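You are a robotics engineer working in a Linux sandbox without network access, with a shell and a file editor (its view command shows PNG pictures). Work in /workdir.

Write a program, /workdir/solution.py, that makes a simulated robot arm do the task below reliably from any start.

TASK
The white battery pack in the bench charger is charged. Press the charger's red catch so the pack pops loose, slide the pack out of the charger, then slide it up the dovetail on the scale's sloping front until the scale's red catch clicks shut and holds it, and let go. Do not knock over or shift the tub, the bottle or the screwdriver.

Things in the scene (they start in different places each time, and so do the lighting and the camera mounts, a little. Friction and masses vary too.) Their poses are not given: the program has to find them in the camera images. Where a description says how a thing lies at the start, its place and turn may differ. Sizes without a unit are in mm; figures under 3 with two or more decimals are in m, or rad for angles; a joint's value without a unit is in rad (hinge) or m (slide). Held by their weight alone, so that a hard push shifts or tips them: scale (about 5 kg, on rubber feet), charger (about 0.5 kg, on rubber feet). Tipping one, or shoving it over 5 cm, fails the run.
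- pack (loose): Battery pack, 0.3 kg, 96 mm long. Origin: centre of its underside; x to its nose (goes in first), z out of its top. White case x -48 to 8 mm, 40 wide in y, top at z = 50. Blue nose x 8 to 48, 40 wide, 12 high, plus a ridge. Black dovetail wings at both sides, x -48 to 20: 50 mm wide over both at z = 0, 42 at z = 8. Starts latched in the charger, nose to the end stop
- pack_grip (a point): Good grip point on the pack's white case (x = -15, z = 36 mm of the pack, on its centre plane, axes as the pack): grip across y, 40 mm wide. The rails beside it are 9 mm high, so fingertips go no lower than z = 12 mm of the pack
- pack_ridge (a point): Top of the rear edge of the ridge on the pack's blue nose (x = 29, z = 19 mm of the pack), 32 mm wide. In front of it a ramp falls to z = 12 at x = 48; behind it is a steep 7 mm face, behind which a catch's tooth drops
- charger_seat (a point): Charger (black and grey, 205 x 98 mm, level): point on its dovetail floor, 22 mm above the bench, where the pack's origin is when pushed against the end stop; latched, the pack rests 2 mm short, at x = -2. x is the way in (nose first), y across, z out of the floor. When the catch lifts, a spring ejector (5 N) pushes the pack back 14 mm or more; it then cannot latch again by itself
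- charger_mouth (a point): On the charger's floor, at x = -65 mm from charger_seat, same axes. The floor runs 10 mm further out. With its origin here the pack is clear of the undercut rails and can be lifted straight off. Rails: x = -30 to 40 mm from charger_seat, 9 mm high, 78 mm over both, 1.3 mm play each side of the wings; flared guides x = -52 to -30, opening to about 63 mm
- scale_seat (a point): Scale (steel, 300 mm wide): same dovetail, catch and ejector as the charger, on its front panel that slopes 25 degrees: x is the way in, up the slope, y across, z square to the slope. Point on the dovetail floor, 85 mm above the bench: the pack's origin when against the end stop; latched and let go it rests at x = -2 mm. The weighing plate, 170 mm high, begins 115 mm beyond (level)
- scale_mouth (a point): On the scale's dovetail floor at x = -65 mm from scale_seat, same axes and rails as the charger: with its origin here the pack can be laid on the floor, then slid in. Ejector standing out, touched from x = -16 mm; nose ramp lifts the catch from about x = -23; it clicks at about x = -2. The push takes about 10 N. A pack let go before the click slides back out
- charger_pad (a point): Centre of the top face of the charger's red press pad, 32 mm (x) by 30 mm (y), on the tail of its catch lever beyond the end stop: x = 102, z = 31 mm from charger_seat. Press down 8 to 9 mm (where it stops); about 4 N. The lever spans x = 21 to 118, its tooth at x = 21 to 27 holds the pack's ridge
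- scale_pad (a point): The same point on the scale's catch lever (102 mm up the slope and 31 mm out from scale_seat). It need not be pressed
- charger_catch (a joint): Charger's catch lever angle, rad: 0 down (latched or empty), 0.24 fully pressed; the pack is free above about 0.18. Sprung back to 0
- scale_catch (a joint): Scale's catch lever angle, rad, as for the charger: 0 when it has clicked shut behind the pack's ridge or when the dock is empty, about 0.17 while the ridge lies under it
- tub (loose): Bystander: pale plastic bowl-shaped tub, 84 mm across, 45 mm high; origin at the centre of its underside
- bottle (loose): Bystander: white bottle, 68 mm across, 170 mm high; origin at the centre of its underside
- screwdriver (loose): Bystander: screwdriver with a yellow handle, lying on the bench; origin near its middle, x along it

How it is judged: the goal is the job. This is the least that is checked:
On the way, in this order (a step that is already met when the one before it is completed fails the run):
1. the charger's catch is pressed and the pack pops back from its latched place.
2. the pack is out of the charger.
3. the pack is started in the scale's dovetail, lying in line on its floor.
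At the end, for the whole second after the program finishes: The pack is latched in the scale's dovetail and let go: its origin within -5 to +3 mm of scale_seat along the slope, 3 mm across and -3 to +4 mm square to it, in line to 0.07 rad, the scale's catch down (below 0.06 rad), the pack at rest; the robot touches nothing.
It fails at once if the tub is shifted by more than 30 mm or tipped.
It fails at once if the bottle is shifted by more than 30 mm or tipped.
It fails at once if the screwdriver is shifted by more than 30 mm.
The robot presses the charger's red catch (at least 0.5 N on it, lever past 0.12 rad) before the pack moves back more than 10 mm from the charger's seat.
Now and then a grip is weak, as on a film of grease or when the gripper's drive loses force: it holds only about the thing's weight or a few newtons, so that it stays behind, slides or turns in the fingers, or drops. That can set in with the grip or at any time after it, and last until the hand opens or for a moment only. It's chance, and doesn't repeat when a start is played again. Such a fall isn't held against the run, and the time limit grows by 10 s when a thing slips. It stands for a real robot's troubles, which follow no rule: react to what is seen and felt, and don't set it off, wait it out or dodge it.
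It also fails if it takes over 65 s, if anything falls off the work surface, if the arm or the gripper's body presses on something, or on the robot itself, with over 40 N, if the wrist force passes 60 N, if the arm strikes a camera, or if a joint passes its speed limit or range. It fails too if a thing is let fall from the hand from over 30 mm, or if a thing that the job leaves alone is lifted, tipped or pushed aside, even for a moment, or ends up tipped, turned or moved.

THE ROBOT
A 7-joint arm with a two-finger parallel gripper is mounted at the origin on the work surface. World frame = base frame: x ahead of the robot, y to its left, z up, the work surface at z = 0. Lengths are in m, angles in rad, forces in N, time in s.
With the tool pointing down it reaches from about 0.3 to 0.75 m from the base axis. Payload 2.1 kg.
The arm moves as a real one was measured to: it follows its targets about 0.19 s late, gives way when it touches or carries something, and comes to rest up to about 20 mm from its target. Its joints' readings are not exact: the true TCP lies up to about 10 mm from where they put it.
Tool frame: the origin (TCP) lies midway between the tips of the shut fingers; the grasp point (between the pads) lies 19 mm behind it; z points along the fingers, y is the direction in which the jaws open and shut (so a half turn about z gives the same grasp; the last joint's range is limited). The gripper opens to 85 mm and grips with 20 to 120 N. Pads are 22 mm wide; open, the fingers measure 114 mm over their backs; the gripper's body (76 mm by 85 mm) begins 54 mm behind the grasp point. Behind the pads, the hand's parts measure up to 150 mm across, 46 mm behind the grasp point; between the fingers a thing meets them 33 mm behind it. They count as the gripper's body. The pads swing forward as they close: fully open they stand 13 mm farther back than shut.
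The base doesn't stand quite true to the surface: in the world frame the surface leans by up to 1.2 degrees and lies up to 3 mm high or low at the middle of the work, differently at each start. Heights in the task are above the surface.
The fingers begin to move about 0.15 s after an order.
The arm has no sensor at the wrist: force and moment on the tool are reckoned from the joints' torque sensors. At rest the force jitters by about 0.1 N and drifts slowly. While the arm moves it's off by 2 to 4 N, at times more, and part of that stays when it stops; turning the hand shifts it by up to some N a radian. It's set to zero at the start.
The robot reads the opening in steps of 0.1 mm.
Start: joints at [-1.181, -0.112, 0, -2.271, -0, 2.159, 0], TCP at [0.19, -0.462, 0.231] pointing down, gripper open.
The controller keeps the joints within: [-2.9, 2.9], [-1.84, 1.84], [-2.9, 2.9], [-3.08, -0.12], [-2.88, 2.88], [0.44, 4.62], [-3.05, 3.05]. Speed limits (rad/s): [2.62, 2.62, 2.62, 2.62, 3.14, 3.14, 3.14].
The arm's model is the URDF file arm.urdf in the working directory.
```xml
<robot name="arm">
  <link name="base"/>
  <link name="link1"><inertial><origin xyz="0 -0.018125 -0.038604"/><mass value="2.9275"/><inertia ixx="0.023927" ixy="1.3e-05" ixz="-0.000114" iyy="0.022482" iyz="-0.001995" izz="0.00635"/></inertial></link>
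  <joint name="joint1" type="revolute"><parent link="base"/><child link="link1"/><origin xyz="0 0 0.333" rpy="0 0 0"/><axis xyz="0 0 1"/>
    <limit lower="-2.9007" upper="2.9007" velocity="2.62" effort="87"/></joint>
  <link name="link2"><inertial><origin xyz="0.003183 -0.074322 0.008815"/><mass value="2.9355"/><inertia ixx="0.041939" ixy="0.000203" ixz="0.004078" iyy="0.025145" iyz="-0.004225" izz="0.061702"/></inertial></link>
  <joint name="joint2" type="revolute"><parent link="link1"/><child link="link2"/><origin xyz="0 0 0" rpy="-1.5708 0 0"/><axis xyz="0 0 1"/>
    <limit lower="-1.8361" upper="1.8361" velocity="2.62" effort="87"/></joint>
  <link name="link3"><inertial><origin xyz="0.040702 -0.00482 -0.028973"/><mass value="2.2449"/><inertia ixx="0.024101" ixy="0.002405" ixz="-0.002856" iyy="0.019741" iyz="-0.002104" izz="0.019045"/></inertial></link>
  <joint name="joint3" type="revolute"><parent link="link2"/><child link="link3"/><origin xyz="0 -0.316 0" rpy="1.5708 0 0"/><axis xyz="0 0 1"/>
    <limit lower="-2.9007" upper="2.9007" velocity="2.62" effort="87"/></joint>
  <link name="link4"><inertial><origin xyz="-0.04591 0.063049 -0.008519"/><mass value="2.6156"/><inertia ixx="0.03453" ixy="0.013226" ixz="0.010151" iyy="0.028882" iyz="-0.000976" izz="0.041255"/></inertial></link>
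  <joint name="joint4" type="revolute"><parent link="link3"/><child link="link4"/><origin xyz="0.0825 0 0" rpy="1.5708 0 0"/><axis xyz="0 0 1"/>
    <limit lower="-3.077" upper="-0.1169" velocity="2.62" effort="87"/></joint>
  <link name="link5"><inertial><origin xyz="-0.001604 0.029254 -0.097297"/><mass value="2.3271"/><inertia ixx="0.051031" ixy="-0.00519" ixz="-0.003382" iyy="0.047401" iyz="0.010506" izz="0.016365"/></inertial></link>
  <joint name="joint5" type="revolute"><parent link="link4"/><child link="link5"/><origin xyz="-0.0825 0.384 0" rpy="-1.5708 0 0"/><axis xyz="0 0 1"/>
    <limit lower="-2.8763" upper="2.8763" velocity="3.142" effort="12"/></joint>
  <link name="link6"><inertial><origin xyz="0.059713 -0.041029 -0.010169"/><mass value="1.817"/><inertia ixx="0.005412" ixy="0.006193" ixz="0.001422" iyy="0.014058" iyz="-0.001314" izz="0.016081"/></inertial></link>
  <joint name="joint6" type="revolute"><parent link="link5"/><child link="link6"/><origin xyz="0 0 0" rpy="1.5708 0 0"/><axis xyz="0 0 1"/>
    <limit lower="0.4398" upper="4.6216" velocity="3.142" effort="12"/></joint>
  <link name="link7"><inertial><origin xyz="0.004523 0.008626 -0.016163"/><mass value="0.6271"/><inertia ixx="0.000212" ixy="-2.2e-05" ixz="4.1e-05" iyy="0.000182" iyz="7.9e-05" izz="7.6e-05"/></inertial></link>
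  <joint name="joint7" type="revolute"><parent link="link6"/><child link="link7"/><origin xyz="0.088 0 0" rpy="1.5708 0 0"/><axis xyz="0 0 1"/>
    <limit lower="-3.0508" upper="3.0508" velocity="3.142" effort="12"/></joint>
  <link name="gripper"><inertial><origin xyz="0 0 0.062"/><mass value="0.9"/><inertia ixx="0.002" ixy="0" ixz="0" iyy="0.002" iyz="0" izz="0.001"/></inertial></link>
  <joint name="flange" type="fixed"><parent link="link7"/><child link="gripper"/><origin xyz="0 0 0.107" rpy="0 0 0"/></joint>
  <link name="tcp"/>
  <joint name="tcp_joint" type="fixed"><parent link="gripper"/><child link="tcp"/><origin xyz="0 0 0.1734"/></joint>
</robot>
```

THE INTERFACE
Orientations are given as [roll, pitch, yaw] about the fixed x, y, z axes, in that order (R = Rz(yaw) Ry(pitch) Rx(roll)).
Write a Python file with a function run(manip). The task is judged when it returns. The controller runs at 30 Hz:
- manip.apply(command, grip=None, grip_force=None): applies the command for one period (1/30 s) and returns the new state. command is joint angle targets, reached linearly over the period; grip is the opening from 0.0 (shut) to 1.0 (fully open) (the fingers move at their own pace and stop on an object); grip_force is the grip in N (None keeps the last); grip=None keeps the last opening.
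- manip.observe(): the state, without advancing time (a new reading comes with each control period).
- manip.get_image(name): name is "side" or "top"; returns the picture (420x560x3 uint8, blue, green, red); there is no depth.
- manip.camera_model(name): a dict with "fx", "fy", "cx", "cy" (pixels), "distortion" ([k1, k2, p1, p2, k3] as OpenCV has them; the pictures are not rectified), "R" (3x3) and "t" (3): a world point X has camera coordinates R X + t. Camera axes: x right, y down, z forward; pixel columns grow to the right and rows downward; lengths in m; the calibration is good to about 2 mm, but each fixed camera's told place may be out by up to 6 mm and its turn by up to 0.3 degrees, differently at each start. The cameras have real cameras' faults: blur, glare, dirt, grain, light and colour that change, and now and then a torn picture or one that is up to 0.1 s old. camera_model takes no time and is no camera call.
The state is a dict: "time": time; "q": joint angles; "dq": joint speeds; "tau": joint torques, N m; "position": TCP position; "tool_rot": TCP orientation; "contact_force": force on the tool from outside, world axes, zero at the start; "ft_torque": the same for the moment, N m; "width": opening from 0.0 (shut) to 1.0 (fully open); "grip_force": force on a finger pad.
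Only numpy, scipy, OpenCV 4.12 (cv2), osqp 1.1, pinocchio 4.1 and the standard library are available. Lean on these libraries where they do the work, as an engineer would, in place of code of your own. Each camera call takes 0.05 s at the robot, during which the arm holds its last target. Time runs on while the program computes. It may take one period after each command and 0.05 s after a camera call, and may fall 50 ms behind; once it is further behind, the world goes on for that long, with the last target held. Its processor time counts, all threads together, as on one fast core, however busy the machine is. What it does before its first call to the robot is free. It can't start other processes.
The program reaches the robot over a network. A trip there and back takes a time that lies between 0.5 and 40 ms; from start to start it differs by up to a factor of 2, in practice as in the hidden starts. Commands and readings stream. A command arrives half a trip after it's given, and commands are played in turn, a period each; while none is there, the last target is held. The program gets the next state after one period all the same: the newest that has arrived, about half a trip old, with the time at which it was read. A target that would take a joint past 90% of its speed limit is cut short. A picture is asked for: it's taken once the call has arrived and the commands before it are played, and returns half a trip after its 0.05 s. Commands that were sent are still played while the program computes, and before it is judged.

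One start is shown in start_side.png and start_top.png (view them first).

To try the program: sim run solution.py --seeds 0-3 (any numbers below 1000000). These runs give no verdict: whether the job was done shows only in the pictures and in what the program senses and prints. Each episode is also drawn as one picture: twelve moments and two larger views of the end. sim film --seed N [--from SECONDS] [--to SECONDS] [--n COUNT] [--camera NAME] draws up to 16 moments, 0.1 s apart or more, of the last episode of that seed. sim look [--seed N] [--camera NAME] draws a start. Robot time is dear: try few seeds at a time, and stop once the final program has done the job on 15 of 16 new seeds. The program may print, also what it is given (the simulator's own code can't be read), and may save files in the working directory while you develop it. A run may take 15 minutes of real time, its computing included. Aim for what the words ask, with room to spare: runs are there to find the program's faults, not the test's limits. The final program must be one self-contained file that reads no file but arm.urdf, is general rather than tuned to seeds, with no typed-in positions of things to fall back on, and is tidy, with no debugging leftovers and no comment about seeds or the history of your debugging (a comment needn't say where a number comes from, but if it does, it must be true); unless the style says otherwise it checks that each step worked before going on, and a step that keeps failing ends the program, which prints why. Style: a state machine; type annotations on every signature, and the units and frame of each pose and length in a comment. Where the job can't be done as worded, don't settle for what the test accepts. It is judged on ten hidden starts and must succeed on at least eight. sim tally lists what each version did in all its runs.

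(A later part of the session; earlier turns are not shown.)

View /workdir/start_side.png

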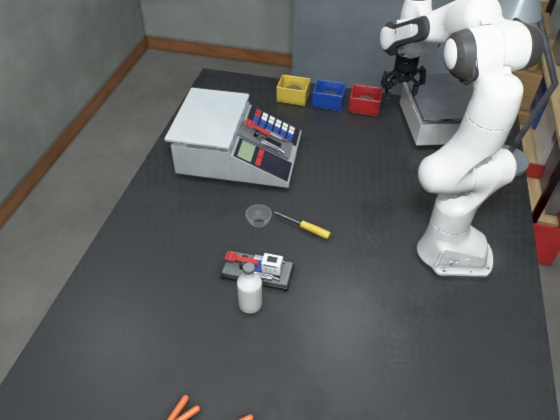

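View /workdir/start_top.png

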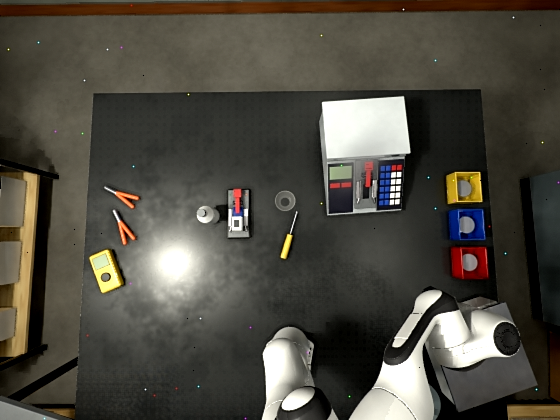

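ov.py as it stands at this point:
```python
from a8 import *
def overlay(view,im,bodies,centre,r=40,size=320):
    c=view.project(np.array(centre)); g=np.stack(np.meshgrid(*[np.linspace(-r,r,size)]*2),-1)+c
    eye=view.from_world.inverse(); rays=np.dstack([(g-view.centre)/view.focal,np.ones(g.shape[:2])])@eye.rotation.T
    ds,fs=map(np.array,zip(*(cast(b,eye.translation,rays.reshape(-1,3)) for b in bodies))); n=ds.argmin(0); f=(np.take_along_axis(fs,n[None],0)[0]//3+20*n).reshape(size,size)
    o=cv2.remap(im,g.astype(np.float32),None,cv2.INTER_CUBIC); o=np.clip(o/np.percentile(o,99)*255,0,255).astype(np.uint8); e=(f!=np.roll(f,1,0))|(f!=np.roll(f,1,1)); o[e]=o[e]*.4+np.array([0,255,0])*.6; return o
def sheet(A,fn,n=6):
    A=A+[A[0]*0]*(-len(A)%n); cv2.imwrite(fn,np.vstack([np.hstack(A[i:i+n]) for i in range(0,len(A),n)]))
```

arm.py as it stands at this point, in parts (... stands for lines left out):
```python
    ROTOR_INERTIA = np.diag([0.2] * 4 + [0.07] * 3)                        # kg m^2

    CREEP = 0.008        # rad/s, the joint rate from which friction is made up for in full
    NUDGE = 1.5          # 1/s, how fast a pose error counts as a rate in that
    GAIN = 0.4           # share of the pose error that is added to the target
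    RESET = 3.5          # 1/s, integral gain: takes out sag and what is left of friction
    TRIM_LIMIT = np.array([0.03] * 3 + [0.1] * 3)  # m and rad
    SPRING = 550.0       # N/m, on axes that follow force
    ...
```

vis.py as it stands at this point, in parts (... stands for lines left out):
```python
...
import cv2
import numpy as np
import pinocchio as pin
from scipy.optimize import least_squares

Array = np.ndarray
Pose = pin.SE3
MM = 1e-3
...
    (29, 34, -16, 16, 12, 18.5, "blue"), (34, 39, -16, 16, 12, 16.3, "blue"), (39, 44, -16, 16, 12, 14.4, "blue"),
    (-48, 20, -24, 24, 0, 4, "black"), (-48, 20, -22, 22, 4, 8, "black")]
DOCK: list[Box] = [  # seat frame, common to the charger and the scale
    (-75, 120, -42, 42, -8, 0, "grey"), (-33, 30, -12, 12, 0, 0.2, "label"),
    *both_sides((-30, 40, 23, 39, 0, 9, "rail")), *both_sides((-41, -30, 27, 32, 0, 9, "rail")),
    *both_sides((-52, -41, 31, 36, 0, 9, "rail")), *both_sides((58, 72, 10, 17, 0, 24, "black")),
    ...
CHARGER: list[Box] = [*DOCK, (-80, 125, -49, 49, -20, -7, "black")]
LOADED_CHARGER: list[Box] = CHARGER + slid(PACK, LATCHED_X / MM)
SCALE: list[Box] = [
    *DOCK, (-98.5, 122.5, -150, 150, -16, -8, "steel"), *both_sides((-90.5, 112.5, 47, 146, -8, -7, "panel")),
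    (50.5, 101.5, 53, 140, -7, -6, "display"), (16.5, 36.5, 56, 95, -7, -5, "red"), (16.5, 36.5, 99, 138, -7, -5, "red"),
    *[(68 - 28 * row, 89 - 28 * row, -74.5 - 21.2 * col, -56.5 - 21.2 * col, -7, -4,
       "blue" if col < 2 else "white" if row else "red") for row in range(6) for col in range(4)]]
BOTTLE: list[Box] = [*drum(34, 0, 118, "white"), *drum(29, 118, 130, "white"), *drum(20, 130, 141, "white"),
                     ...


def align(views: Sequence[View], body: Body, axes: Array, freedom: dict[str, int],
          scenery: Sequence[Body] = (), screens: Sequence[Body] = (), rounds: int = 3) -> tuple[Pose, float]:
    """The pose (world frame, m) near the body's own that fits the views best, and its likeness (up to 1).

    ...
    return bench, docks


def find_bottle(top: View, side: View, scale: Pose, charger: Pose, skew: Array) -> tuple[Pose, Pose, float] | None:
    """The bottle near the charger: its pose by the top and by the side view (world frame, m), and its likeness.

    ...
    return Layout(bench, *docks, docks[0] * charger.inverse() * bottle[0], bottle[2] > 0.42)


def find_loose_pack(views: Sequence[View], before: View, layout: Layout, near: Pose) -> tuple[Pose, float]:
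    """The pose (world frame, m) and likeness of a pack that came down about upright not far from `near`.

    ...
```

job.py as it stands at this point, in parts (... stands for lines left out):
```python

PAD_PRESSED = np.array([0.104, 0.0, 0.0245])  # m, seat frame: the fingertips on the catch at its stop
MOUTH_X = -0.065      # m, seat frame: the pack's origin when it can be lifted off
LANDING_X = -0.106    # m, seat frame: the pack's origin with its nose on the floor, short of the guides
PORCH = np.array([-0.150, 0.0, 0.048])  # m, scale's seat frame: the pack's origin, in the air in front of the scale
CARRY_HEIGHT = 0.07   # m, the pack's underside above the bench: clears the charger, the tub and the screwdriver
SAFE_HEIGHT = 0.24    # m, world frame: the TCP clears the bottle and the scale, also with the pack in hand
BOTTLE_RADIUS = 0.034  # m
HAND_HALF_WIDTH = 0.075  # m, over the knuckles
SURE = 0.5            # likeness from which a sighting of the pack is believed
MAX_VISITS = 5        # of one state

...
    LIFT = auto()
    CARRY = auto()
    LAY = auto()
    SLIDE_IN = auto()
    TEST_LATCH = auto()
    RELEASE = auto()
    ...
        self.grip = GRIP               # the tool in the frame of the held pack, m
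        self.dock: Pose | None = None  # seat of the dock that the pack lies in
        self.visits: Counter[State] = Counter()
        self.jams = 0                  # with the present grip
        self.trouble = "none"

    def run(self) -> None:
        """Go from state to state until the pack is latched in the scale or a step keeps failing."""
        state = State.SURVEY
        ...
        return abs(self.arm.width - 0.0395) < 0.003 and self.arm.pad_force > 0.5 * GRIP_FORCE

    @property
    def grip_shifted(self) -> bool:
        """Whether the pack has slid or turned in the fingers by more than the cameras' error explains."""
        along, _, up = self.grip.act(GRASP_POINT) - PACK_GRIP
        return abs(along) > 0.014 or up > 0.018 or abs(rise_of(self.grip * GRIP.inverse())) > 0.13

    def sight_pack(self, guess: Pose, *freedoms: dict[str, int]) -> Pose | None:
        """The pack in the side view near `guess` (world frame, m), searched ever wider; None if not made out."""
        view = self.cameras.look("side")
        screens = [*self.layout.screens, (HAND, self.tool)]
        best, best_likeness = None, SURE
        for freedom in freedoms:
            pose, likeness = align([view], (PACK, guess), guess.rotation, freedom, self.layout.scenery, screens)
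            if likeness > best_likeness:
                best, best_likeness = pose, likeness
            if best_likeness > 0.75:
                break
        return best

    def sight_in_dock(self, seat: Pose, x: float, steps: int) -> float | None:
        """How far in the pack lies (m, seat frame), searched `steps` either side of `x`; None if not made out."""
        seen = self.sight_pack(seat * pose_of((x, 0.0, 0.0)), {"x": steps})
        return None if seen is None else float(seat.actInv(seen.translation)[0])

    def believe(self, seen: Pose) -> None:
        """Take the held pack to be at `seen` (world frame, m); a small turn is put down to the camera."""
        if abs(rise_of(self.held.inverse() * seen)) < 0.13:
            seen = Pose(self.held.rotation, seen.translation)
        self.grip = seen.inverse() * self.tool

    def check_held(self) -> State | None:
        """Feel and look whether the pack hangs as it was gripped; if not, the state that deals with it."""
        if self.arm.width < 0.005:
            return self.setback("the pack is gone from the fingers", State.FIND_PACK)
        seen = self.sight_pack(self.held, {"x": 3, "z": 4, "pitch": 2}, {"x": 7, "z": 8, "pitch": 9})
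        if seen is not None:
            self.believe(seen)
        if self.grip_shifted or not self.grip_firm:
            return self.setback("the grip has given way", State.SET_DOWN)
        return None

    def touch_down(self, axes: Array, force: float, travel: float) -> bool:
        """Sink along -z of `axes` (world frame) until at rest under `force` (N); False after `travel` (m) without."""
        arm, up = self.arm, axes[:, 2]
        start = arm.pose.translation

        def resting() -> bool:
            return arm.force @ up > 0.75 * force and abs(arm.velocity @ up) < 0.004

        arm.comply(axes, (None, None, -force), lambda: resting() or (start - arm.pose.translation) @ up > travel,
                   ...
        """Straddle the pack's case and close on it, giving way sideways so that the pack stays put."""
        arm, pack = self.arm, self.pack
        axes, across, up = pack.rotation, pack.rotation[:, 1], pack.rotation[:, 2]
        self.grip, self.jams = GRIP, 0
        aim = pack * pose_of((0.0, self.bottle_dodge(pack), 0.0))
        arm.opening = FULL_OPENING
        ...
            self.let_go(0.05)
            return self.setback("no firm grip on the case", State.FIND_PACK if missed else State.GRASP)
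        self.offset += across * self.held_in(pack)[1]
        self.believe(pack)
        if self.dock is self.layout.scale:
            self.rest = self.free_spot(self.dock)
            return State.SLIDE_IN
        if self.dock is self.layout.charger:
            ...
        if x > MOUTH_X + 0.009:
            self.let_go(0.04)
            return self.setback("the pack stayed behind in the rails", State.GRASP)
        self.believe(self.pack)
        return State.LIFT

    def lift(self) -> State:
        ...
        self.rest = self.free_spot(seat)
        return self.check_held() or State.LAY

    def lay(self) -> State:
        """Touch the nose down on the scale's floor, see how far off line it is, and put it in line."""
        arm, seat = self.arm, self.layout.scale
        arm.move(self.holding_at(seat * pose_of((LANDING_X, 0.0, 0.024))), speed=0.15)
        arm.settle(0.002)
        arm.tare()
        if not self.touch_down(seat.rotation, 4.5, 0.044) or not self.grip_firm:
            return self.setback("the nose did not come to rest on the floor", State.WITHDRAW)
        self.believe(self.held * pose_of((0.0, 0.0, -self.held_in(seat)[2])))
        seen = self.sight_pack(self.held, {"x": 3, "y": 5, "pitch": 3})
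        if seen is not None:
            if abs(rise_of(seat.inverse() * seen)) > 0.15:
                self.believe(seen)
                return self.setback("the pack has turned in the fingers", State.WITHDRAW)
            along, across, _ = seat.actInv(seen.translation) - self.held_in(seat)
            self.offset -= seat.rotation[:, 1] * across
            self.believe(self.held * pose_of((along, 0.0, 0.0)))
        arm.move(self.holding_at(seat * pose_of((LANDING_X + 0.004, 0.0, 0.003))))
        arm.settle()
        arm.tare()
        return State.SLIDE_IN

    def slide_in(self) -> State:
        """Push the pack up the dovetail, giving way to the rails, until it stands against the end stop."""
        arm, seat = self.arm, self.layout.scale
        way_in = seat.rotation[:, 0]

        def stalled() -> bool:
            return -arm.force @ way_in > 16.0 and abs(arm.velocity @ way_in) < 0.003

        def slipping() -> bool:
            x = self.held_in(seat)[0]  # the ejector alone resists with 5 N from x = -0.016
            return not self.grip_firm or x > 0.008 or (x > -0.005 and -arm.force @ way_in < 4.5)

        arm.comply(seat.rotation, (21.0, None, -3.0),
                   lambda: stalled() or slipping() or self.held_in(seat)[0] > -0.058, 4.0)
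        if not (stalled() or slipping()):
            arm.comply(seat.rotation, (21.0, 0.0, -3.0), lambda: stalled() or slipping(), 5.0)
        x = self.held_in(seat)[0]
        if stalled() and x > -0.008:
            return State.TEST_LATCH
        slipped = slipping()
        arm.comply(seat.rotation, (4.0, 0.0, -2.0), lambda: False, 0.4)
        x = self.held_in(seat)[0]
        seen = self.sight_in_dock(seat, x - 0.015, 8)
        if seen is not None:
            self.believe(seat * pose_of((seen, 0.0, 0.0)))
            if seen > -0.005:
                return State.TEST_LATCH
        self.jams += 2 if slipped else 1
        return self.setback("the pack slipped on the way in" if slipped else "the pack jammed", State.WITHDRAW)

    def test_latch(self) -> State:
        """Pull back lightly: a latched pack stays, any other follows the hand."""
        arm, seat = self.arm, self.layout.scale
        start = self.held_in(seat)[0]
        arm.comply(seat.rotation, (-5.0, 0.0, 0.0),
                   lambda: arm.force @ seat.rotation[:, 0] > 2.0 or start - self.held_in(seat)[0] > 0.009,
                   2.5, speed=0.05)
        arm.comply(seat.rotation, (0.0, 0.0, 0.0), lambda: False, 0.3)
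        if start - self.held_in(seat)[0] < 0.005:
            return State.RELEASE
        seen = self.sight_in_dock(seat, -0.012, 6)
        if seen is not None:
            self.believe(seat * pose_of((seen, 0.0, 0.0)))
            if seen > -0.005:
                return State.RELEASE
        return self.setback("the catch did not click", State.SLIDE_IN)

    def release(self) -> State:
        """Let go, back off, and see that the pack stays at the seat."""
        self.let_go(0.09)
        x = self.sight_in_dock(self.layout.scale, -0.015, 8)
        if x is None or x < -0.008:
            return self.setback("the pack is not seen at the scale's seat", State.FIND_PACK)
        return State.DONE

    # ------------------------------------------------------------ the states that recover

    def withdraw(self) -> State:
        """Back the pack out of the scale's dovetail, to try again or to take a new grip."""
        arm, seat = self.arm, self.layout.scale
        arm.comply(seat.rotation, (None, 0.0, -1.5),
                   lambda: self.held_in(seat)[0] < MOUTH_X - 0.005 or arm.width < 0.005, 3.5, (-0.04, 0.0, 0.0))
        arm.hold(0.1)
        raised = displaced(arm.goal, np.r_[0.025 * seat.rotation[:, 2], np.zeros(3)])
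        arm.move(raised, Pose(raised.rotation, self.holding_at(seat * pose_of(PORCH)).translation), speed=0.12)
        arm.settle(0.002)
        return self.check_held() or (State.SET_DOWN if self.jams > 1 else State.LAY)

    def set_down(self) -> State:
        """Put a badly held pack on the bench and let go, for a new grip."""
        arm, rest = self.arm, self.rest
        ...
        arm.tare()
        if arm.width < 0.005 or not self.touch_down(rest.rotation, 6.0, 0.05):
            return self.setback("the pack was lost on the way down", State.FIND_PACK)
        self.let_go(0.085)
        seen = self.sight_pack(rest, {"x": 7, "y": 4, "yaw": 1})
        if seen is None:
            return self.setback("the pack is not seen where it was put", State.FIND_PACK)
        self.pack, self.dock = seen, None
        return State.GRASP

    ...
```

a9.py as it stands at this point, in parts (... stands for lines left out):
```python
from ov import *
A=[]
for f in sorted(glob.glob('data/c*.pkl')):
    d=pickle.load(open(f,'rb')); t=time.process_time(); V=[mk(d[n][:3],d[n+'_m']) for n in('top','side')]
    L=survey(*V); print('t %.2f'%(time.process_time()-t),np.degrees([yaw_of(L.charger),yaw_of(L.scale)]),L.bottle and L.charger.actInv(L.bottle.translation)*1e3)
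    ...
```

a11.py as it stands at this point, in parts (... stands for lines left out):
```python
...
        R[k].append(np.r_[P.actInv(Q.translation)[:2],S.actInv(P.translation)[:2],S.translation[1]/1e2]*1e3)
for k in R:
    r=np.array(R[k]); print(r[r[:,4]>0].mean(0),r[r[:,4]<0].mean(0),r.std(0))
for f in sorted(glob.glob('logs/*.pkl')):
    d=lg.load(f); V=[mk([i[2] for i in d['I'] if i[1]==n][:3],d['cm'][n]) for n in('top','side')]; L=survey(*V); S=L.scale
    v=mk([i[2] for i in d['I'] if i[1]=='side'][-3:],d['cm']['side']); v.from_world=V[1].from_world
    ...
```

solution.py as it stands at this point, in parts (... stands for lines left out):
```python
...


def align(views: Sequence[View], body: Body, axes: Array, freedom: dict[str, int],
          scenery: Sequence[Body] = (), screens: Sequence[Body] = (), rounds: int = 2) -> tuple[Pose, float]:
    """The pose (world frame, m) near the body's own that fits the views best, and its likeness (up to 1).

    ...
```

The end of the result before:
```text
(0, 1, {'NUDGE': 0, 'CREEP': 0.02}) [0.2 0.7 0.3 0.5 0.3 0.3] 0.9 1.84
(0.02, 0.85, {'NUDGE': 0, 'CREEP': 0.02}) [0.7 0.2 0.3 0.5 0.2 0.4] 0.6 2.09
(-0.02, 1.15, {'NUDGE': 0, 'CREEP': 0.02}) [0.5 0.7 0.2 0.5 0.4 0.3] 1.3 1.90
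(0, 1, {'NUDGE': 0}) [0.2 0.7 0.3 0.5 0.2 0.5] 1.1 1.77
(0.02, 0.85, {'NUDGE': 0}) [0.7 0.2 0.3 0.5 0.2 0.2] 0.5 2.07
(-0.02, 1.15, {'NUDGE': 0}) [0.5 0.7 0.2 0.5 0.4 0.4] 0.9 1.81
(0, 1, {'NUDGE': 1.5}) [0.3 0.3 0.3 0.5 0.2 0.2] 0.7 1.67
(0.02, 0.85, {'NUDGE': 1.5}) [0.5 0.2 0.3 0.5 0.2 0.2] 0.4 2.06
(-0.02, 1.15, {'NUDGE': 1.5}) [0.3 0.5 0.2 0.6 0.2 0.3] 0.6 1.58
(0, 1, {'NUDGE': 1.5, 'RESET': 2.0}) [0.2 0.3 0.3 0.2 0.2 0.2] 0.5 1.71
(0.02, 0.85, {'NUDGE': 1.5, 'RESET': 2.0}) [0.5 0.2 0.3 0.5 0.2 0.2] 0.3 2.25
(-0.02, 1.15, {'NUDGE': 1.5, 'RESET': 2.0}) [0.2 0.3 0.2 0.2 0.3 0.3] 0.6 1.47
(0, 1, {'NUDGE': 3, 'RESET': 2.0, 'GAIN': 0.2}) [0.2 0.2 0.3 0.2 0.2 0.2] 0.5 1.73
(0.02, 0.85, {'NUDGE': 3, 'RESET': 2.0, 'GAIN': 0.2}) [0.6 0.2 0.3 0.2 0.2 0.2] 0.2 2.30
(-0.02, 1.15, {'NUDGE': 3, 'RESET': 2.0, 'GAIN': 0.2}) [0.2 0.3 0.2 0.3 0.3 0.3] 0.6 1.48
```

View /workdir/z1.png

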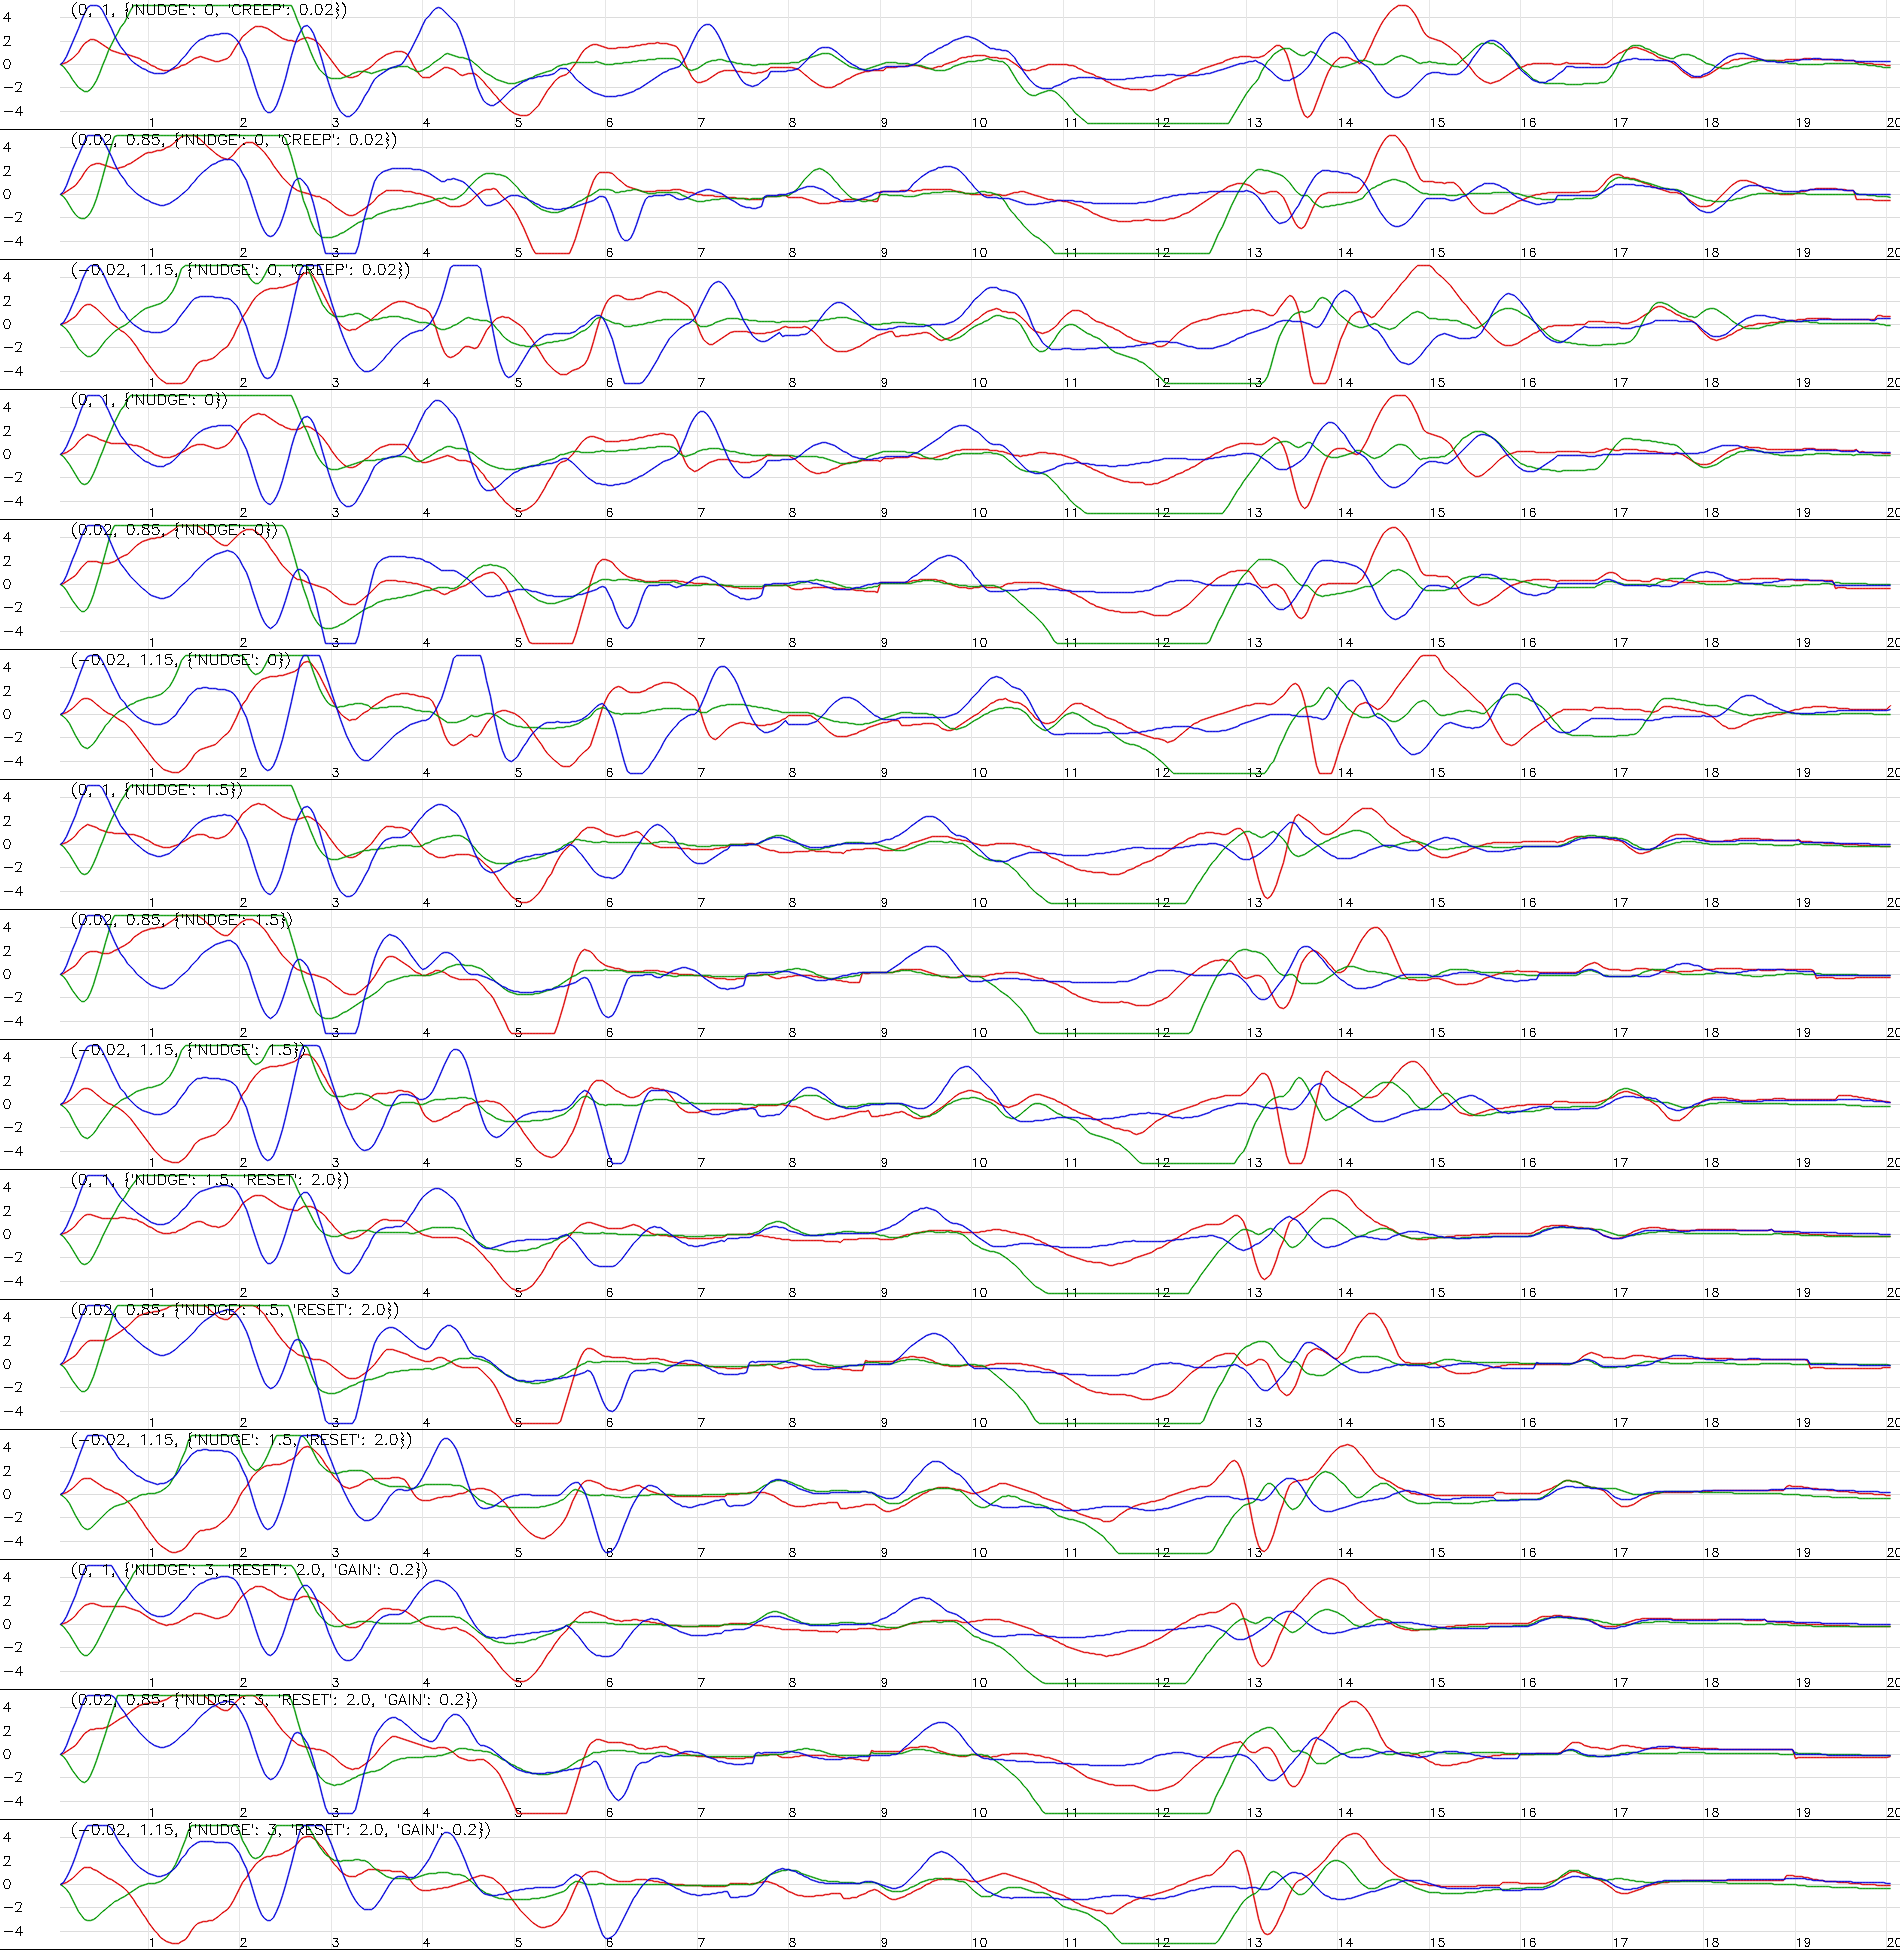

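```bash
cd /workdir; export OMP_NUM_THREADS=1 OPENBLAS_NUM_THREADS=1; python3 - <<'E'
s=open('arm.py').read()
s=s.replace("NUDGE = 1.5 ","NUDGE = 2.0 ").replace("GAIN = 0.4 ","GAIN = 0.3 ").replace("RESET = 3.5","RESET = 2.0")
open('arm.py','w').write(s)

s=open('vis.py').read()
s=s.replace("-16, -8, \"steel\"","-17, -9, \"steel\"").replace("-8, -7, \"panel\"","-9, -8, \"panel\"").replace("-7, -6, \"display\"","-8, -7, \"display\"").replace("-7, -5, \"red\"","-8, -6, \"red\"").replace("col, -7, -4,","col, -8, -5,").replace("-42, 42, -8, 0,","-42, 42, -9, 0,")
s=s.replace("rounds: int = 3","rounds: int = 2")
a=s.index("def find_bottle")
b=s.index("def find_loose_pack")
s=s[:a]+'''def find_dock(top: View, side: View, body: Body, taken: Callable[[Pose], bool]) -> Pose | None:
    """A dock's seat by the top view (world frame, m), with the side view's help if glare spoils that one.

    `body` is the dock over the world's origin; `taken` tells the places that something else stands on.
    """
    boxes, level = body[0], np.eye(3)
    facing_robot = np.radians(np.arange(-40, 41, 5))
    for guess in [g for g in search(top, body, facing_robot, 6) if not taken(g)][:3]:
        pose, likeness = align([top], (boxes, guess), level, {"x": 1, "y": 1, "yaw": 1})
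        if likeness > 0.8:
            return pose
        beside, other = align([side], (boxes, guess), level, {"x": 10, "y": 10, "yaw": 4})
        if other > 0.75:
            above, again = align([top], (boxes, beside), level, {"x": 4, "y": 7})
            return above if again > likeness - 0.02 else pose
        if likeness > 0.68:
            return pose
    return None


def find_bottle(top: View, side: View, scale: Pose, charger: Pose, skew: Array) -> tuple[float, Pose, Pose] | None:
    """The bottle near the charger: its likeness, and its pose by the top and by the side view (world frame, m).

    `skew` (m and rad, world axes) is about how far the side view places things from where the top view does.
    """
    fits = []
    guesses = [g for g in search(top, (BOTTLE, Pose.Identity()), np.zeros(1), 14)
               if not on_scale(scale, g) and 0.085 < level_distance(g, charger) < 0.22]
    for guess in guesses[:3]:
        above, likeness = align([top], (BOTTLE, guess), np.eye(3), {"x": 1, "y": 1}, rounds=1)
        beside, other = align([side], (BOTTLE, displaced(above, skew)), np.eye(3), {"x": 2, "y": 5},
                              [(LOADED_CHARGER, displaced(charger, skew))], rounds=1)
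        print('(%.2f %.2f %d)'%(likeness,other,1e3*charger.actInv(above.translation)[1]),end='') #DBG
        fits.append(((likeness + other) / 2, above, beside))
    return max((fit for fit in fits if fit[0] > 0.35), key=lambda fit: fit[0], default=None)


def survey(top: View, side: View) -> Layout | None:
    """Find the scale, the charger with the pack in it, and the bottle; None if a dock is not made out."""
    scale = find_dock(top, side, (SCALE, pose_of((0, 0, SCALE_FLOOR), 0.0, SLOPE)), lambda _: False)
    if scale is None:
        return None
    charger = find_dock(top, side, (LOADED_CHARGER, pose_of((0, 0, CHARGER_FLOOR))), lambda g: on_scale(scale, g))
    if charger is None:
        return None
    scale_side, likeness = align([side], (SCALE, scale), np.eye(3), {"x": 7, "y": 9, "yaw": 0}, rounds=1)
    skew = np.r_[scale_side.translation - scale.translation, np.zeros(3)]
    bottle = find_bottle(top, side, scale, charger, skew)
    charger_side, other = align([side], (LOADED_CHARGER, displaced(charger, skew)), np.eye(3),
                                {"x": 3, "y": 7, "yaw": 0}, screens=[(BOTTLE, bottle[2])] if bottle else [])
    print(' side %.2f %.2f'%(likeness,other),end=' ') #DBG
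    if min(likeness, other) < 0.45:
        return None
    bench, docks = reconcile([top, side], [(charger, charger_side), (scale, scale_side)])
    if bottle is None:
        return Layout(bench, *docks, None, False)
    return Layout(bench, *docks, docks[0] * charger.inverse() * bottle[1], bottle[0] > 0.55)


'''+s[b:]
open('vis.py','w').write(s)

s=open('job.py').read()
a=s.index("    @property\n    def grip_shifted"); b=s.index("    def sight_pack")
s=s[:a]+s[b:]
a=s.index("    def sight_pack"); b=s.index("    def touch_down")
s=s[:a]+'''    def sight_pack(self, guess: Pose, *freedoms: dict[str, int]) -> Pose | None:
        """The pack in the side view near `guess` (world frame, m), searched ever wider; None if not made out."""
        view = self.cameras.look("side")
        screens = [*self.layout.screens, (HAND, self.tool)]
        best, to_beat = None, SURE
        for freedom in freedoms:
            pose, likeness = align([view], (PACK, guess), guess.rotation, freedom, self.layout.scenery, screens, 3)
            if likeness > to_beat:
                best, to_beat = pose, likeness + 0.04
            if likeness > 0.8:
                break
        return best

    def sight_in_dock(self, seat: Pose, x: float, steps: int) -> float | None:
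        """How far in the pack lies (m, seat frame), searched `steps` either side of `x`; None if not made out."""
        seen = self.sight_pack(seat * pose_of((x, 0.0, 0.0)), {"x": steps})
        return None if seen is None else float(seat.actInv(seen.translation)[0])

    def believe(self, pack: Pose) -> None:
        """Take the held pack to be at `pack` (world frame, m)."""
        self.grip = pack.inverse() * self.tool

    def believe_depth(self, seat: Pose, x: float) -> None:
        """Take the held pack's origin to be `x` (m) along the frame `seat`."""
        self.believe(self.held * pose_of((x - self.held_in(seat)[0], 0.0, 0.0)))

    def check_held(self) -> State | None:
        """Feel and look whether the pack hangs as it was gripped; if not, the state that deals with it."""
        if self.arm.width < 0.005:
            return self.setback("the pack is gone from the fingers", State.FIND_PACK)
        held = self.held
        seen = self.sight_pack(held, {"x": 3, "z": 4, "pitch": 2}, {"x": 7, "z": 8, "pitch": 9}) or held
        grip = seen.inverse() * self.tool
        along, _, up = grip.act(GRASP_POINT) - PACK_GRIP
        if abs(along) > 0.016 or up > 0.018 or abs(rise_of(grip * GRIP.inverse())) > TURNED or not self.grip_firm:
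            self.believe(seen)
            return self.setback("the grip has given way", State.SET_DOWN)
        shift = held.actInv(seen.translation)
        self.believe(held * pose_of(shift - np.clip(shift, -0.006, 0.006)))  # less may be the camera's error
        return None

'''+s[b:]
s=s.replace("SURE = 0.5            #","TURNED = 0.15         # rad: a turn in the fingers that the camera's error does not explain\nSURE = 0.55           #")
s=s.replace("LANDING_X =","FLOOR_END_X = -0.075  # m, seat frame: the outer edge of the dovetail's floor\nNOSE_UP = 0.045       # rad: the pack is fed in tilted by this, so that it rides on that edge\nLANDING_X =")
s=s.replace("    SLIDE_IN = auto()","    FEED = auto()\n    SLIDE_IN = auto()")
s=s.replace("""        self.jams = 0                  # with the present grip
""","""        self.jams = 0                  # with the present grip
        self.aside = 0.0               # m, scale's seat frame: shift away from where the pack last jammed
        self.drag = 0.0                # N, the force read against the pack while it slides freely
""")
s=s.replace("""        self.believe(self.pack)
        return State.LIFT""","""        self.believe_depth(seat, x)
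        return State.LIFT""")
s=s.replace("""        self.believe(pack)
        if self.dock is self.layout.scale:
""","""        self.believe(Pose(self.held.rotation, pack.translation))
        if self.dock is self.layout.scale:
            self.drag = 2.0
""")
a=s.index("    def lay(self)"); b=s.index("    def release(self)")
s=s[:a]+'''    def lay(self) -> State:
        """Touch the nose down on the edge of the scale's floor, see how far off line it is, and put it in line."""
        arm, seat = self.arm, self.layout.scale
        nose = np.array([FLOOR_END_X - LANDING_X, 0.0, 0.0])  # m, pack frame: where it meets the edge
        arm.move(self.holding_at(seat * pose_of((FLOOR_END_X, 0.0, 0.022), 0.0, NOSE_UP) * pose_of(-nose)), speed=0.15)
        arm.settle(0.002)
        arm.tare()
        if not self.touch_down(seat.rotation, 4.5, 0.04) or not self.grip_firm:
            return self.regrip("the nose did not come to rest on the floor")
        self.believe(self.held * pose_of((0.0, 0.0, -seat.actInv(self.held.act(nose))[2])))
        held = self.held
        seen = self.sight_pack(held, {"x": 3, "y": 5, "pitch": 3}) or held
        if abs(rise_of(held.inverse() * seen)) > TURNED:
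            return self.regrip("the pack has turned in the fingers")
        eye, point = seat.actInv(self.cameras.mounts["side"].inverse().translation), seat.actInv(seen.act(nose))
        on_floor = point + (eye - point) * point[2] / (point[2] - eye[2])
        along, across, _ = on_floor - seat.actInv(held.act(nose))
        self.offset -= seat.rotation[:, 1] * across
        self.believe(self.held * pose_of((along, 0.0, 0.0)))
        seconds = 0.4
        arm.comply(seat.rotation, (None, None, -3.0), lambda: False, seconds,
                   (0.0, (self.aside - on_floor[1]) / seconds, 0.0))
        return State.FEED

    def feed(self) -> State:
        """Slide the pack up to the rails over the floor's edge; the hand's path tells its tilt, which is taken out."""
        arm, seat = self.arm, self.layout.scale
        edge = seat.act(np.array([FLOOR_END_X, 0.0, 0.0]))
        track = []  # the edge's x and z in the pack frame (m), and the force against the pack (N)

        def at_rails() -> bool:
            x, _, z = self.held.actInv(edge)
            if arm.force @ seat.rotation[:, 2] > 1.0 and self.held_in(seat)[0] > LANDING_X + 0.008:
                track.append((x, z, -arm.force @ seat.rotation[:, 0]))
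            return self.held_in(seat)[0] > MOUTH_X or z > 0.008 or self.stalled or not self.grip_firm

        arm.comply(seat.rotation, (PUSH, None, -3.5), at_rails, 4.0)
        if self.stalled:
            return self.jammed()
        if self.held_in(seat)[0] < MOUTH_X:
            return self.regrip("the pack gave way in the fingers")
        self.drag = 0.0
        if len(track) > 12:
            xs, zs, forces = np.transpose(track)
            tilt, height, _, _ = theilslopes(zs, xs, method="joint")
            self.believe(self.held * pose_of((0.0, 0.0, height), 0.0, tilt))
            self.drag = float(np.median(forces))
            if abs(tilt) > TURNED:
                return self.regrip("the pack has turned in the fingers")
        x, y, _ = self.held_in(seat)
        arm.move(self.holding_at(seat * pose_of((x + 0.004, y, 0.0008))), overlap=0.35)
        return State.SLIDE_IN

    def slide_in(self) -> State:
        """Push the pack up the dovetail, giving way to the rails, until it stands against the end stop."""
        arm, seat = self.arm, self.layout.scale

        def slipping() -> bool:
            x = self.held_in(seat)[0]  # the ejector alone resists with 5 N from x = -0.016
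            return not self.grip_firm or x > 0.01 or (x > -0.005 and -arm.force @ seat.rotation[:, 0] < self.drag + 3.0)

        arm.comply(seat.rotation, (PUSH, 0.0, -3.0), lambda: self.stalled or slipping(), 5.0)
        if not slipping():
            return State.TEST_LATCH if self.held_in(seat)[0] > -0.025 else self.jammed()
        arm.comply(seat.rotation, (4.0, 0.0, -2.0), lambda: False, 0.4)
        x = self.sight_in_dock(seat, self.held_in(seat)[0] - 0.015, 8)
        if x is not None:
            self.believe_depth(seat, x)
            if x > -0.006:
                return State.TEST_LATCH
        return self.regrip("the pack slipped on the way in")

    def test_latch(self) -> State:
        """Pull back lightly: a latched pack stays, any other follows the hand."""
        arm, seat = self.arm, self.layout.scale
        start = self.held_in(seat)[0]
        arm.comply(seat.rotation, (-7.0, 0.0, 0.0),
                   lambda: arm.force @ seat.rotation[:, 0] > 3.0 or start - self.held_in(seat)[0] > 0.009,
                   2.5, speed=0.04)
        arm.comply(seat.rotation, (0.0, 0.0, 0.0), lambda: False, 0.3)
        if start - self.held_in(seat)[0] < 0.005:
            return State.RELEASE
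        x = self.sight_in_dock(seat, -0.015, 7)
        if x is not None:
            self.believe_depth(seat, x)
            if x > -0.005:
                return State.RELEASE
        self.jams += 1
        return self.setback("the catch did not click", State.SLIDE_IN if self.jams < 2 else State.WITHDRAW)

'''+s[b:]
s=s.replace("x is None or x < -0.008","x is None or x < -0.007")
a=s.index("    def withdraw(self)"); b=s.index("    def set_down")
s=s[:a]+'''    def jammed(self) -> State:
        """Back out of a jam, to come in again a little away from the side that struck."""
        self.jams += 1
        twist = self.arm.moment @ self.layout.scale.rotation[:, 2]  # N m
        self.aside -= 0.004 * np.sign(twist) * (abs(twist) > 0.15)
        return self.setback("the pack jammed", State.WITHDRAW)

    def regrip(self, trouble: str) -> State:
        """Back out of the scale's dovetail for a new grip."""
        self.jams = 2
        return self.setback(trouble, State.WITHDRAW)

    def withdraw(self) -> State:
        """Draw the pack out of the scale's dovetail; try again, or take a new grip if this one will not do."""
        arm, seat = self.arm, self.layout.scale

        def held_fast() -> bool:
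            return arm.force @ seat.rotation[:, 0] > 10.0

        def clear() -> bool:
            return self.held_in(seat)[0] < MOUTH_X - 0.005 or arm.width < 0.005

        arm.comply(seat.rotation, (None, 0.0, -1.5), lambda: clear() or held_fast(), 3.5, (-0.04, 0.0, 0.0))
        if not clear():
            arm.comply(seat.rotation, (0.0, 0.0, 0.0), lambda: False, 0.8)
            return self.setback("the pack is fast in the dovetail", State.RELEASE)
        arm.hold(0.1)
        raised = displaced(arm.goal, np.r_[0.025 * seat.rotation[:, 2], np.zeros(3)])
        arm.move(raised, Pose(raised.rotation, self.holding_at(seat * pose_of(PORCH)).translation), speed=0.12)
        arm.settle(0.002)
        return self.check_held() or (State.SET_DOWN if self.jams > 1 else State.LAY)

'''+s[b:]
s=s.replace('''    def sight_pack(''','''    @property
    def stalled(self) -> bool:
        """Whether the pack stands still in the scale's dovetail under nearly the full push."""
        way_in = self.layout.scale.rotation[:, 0]
        return -self.arm.force @ way_in > 0.8 * PUSH and abs(self.arm.velocity @ way_in) < 0.003

    def sight_pack(''',1).replace("TURNED = ","PUSH = 21.0           # N, the most that the pack is pushed in with\nTURNED = ",1)
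s=s.replace('''        self.let_go(0.085)
        seen = self.sight_pack(rest, {"x": 7, "y": 4, "yaw": 1})
''','''        across = self.held_in(rest)[1]
        self.let_go(0.085)
        seen = self.sight_pack(rest, {"x": 7, "y": 4})
''').replace("self.pack, self.dock = seen, None","self.pack, self.dock = rest * pose_of((rest.actInv(seen.translation)[0], across, 0.0)), None")
s=s.replace("        self.grip, self.jams = GRIP, 0","        self.grip, self.jams = GRIP, 0")
open('job.py','w').write(s)
s=open('vis.py').read().replace("from scipy.optimize import least_squares\n","from scipy.optimize import least_squares\nfrom scipy.stats import theilslopes\n"); open('vis.py','w').write(s)
E
cat > a13.py <<'E'
from ov import *
import io,contextlib
S=[(f[-7:-4],{n:d[n][:3] for n in('top','side')},{n:d[n+'_m'] for n in('top','side')}) for f in sorted(glob.glob('data/c*.pkl')) for d in [pickle.load(open(f,'rb'))]]
for f in sorted(glob.glob('logs/*.pkl'))[int(sys.argv[1]):]:
    d=lg.load(f); S.append((f[5:-4],{n:[i[2] for i in d['I'] if i[1]==n][:3] for n in('top','side')},d['cm']))
def one(s):
    o=io.StringIO()
    with contextlib.redirect_stdout(o):
        t=time.process_time(); L=survey(*[mk(s[1][n],s[2][n]) for n in('top','side')])
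        print(s[0],'t %.1f'%(time.process_time()-t),*([L.scale.translation*1e3,np.degrees([yaw_of(L.charger),yaw_of(L.scale)]),L.bottle and L.charger.actInv(L.bottle.translation)[:2]*1e3,L.bottle_sure] if L else ['FAIL']),end='')
    return o.getvalue()
from multiprocessing import Pool
print('\n'.join(Pool(4).map(one,S)))
E
python3 a13.py 13
```

```text
(0.47 0.70 124)(0.22 0.33 -114)(0.29 0.36 -114) side 0.97 0.97 854 t 1.3 [ 542.3 -229.4   81.6] [  7.8 -10.8] [-31.5 124.8] True
(0.77 0.77 123)(0.32 0.26 125) side 0.95 0.96 142 t 1.4 [601.9 163.4  84.7] [-2.9 10.7] [ 31.7 123.2] True
(0.78 0.71 128)(0.27 0.21 112) side 0.95 0.91 805 t 0.9 [534.6 275.7  85.4] [-11.5   2.5] [ 16.2 128.3] True
(0.64 0.44 120)(0.37 0.32 -119)(0.09 0.20 76) side 0.92 0.92 210 t 1.2 [ 607.8 -330.2   82.9] [-11.5  -9.2] [ 28.1 120.3] False
(0.55 0.71 120)(0.42 0.40 -123)(0.17 0.07 -99) side 0.94 0.96 395 t 1.1 [ 525.4 -348.5   80.2] [-15.7  -8.8] [ 21.7 120. ] True
(0.80 0.86 129)(-0.05 0.17 -67) side 0.94 0.97 097 t 0.9 [603.1 218.   87.9] [-15.8  -5. ] [ 42.5 129.1] True
(0.70 0.48 123) side 0.96 0.94 357 t 1.2 [ 615.6 -248.2   83.7] [-5.9 -2.1] [ 47.  123.8] True
(0.77 0.65 122)(0.45 0.62 164)(0.36 0.21 58) side 0.96 0.96 385 t 1.0 [497.9 185.7  86.9] [10.6 -5.6] [  4.6 122.8] True
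(0.75 0.55 123)(0.34 0.42 -149) side 0.92 0.94 903 t 0.9 [ 548.4 -304.8   85.6] [-3.7  7.2] [-13.8 123.2] True
(0.66 0.73 138) side 0.98 0.95 637 t 1.9 [541.  259.3  82.9] [13.9  7.4] [ 35.1 138.3] True
(0.59 0.53 122)(0.20 0.02 -107)(0.19 0.02 -107) side 0.96 0.93 668 t 1.1 [ 605.7 -236.1   81.6] [12.  -7.9] [ 27. 123.] True
(0.70 0.60 112) side 0.87 0.94 701 t 1.6 [ 515.8 -273.6   86.1] [-12.6 -10. ] [ -8.7 112.9] True
(0.66 0.37 122)(0.27 0.13 116)(0.16 0.39 115) side 0.91 0.80 702 t 0.9 [575.7 145.9  83.4] [-12.8  -6.9] [-11.2 122.6] False
(0.81 0.82 131) side 0.97 0.96 850 t 0.9 [562.4 167.   85.9] [-17.1  -4.8] [  2.1 131.1] True
(0.54 0.57 125)(0.23 0.18 125)(0.31 0.32 27) side 0.94 0.93 304 t 1.2 [548.5 156.1  84.9] [7.3 9.4] [ 29.  125.8] True
(0.63 0.67 119)(0.28 0.17 109) side 0.94 0.90 614 t 1.2 [529.1 184.1  86.7] [-11.2   4.5] [  7.8 119.2] True
(0.76 0.51 113)(0.17 0.28 -106) side 0.92 0.94 061819_679 t 1.6 [ 515.1 -275.5   85.4] [-12.5  -9.9] [ -9.  113.6] True
(0.66 0.36 122)(0.26 0.17 117)(0.15 0.36 115) side 0.92 0.79 061822_709 t 1.0 [575.8 145.8  83.4] [-12.8  -6.9] [-11.2 122.7] False
(0.81 0.82 131) side 0.97 0.96 061826_569 t 0.9 [562.4 167.   85.9] [-17.1  -4.8] [  2.2 131.1] True
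(0.50 0.57 126)(0.30 0.22 124) side 0.94 0.93 061911_115 t 0.9 [548.5 156.1  84.9] [7.2 9.4] [ 28.7 126.1] False
```

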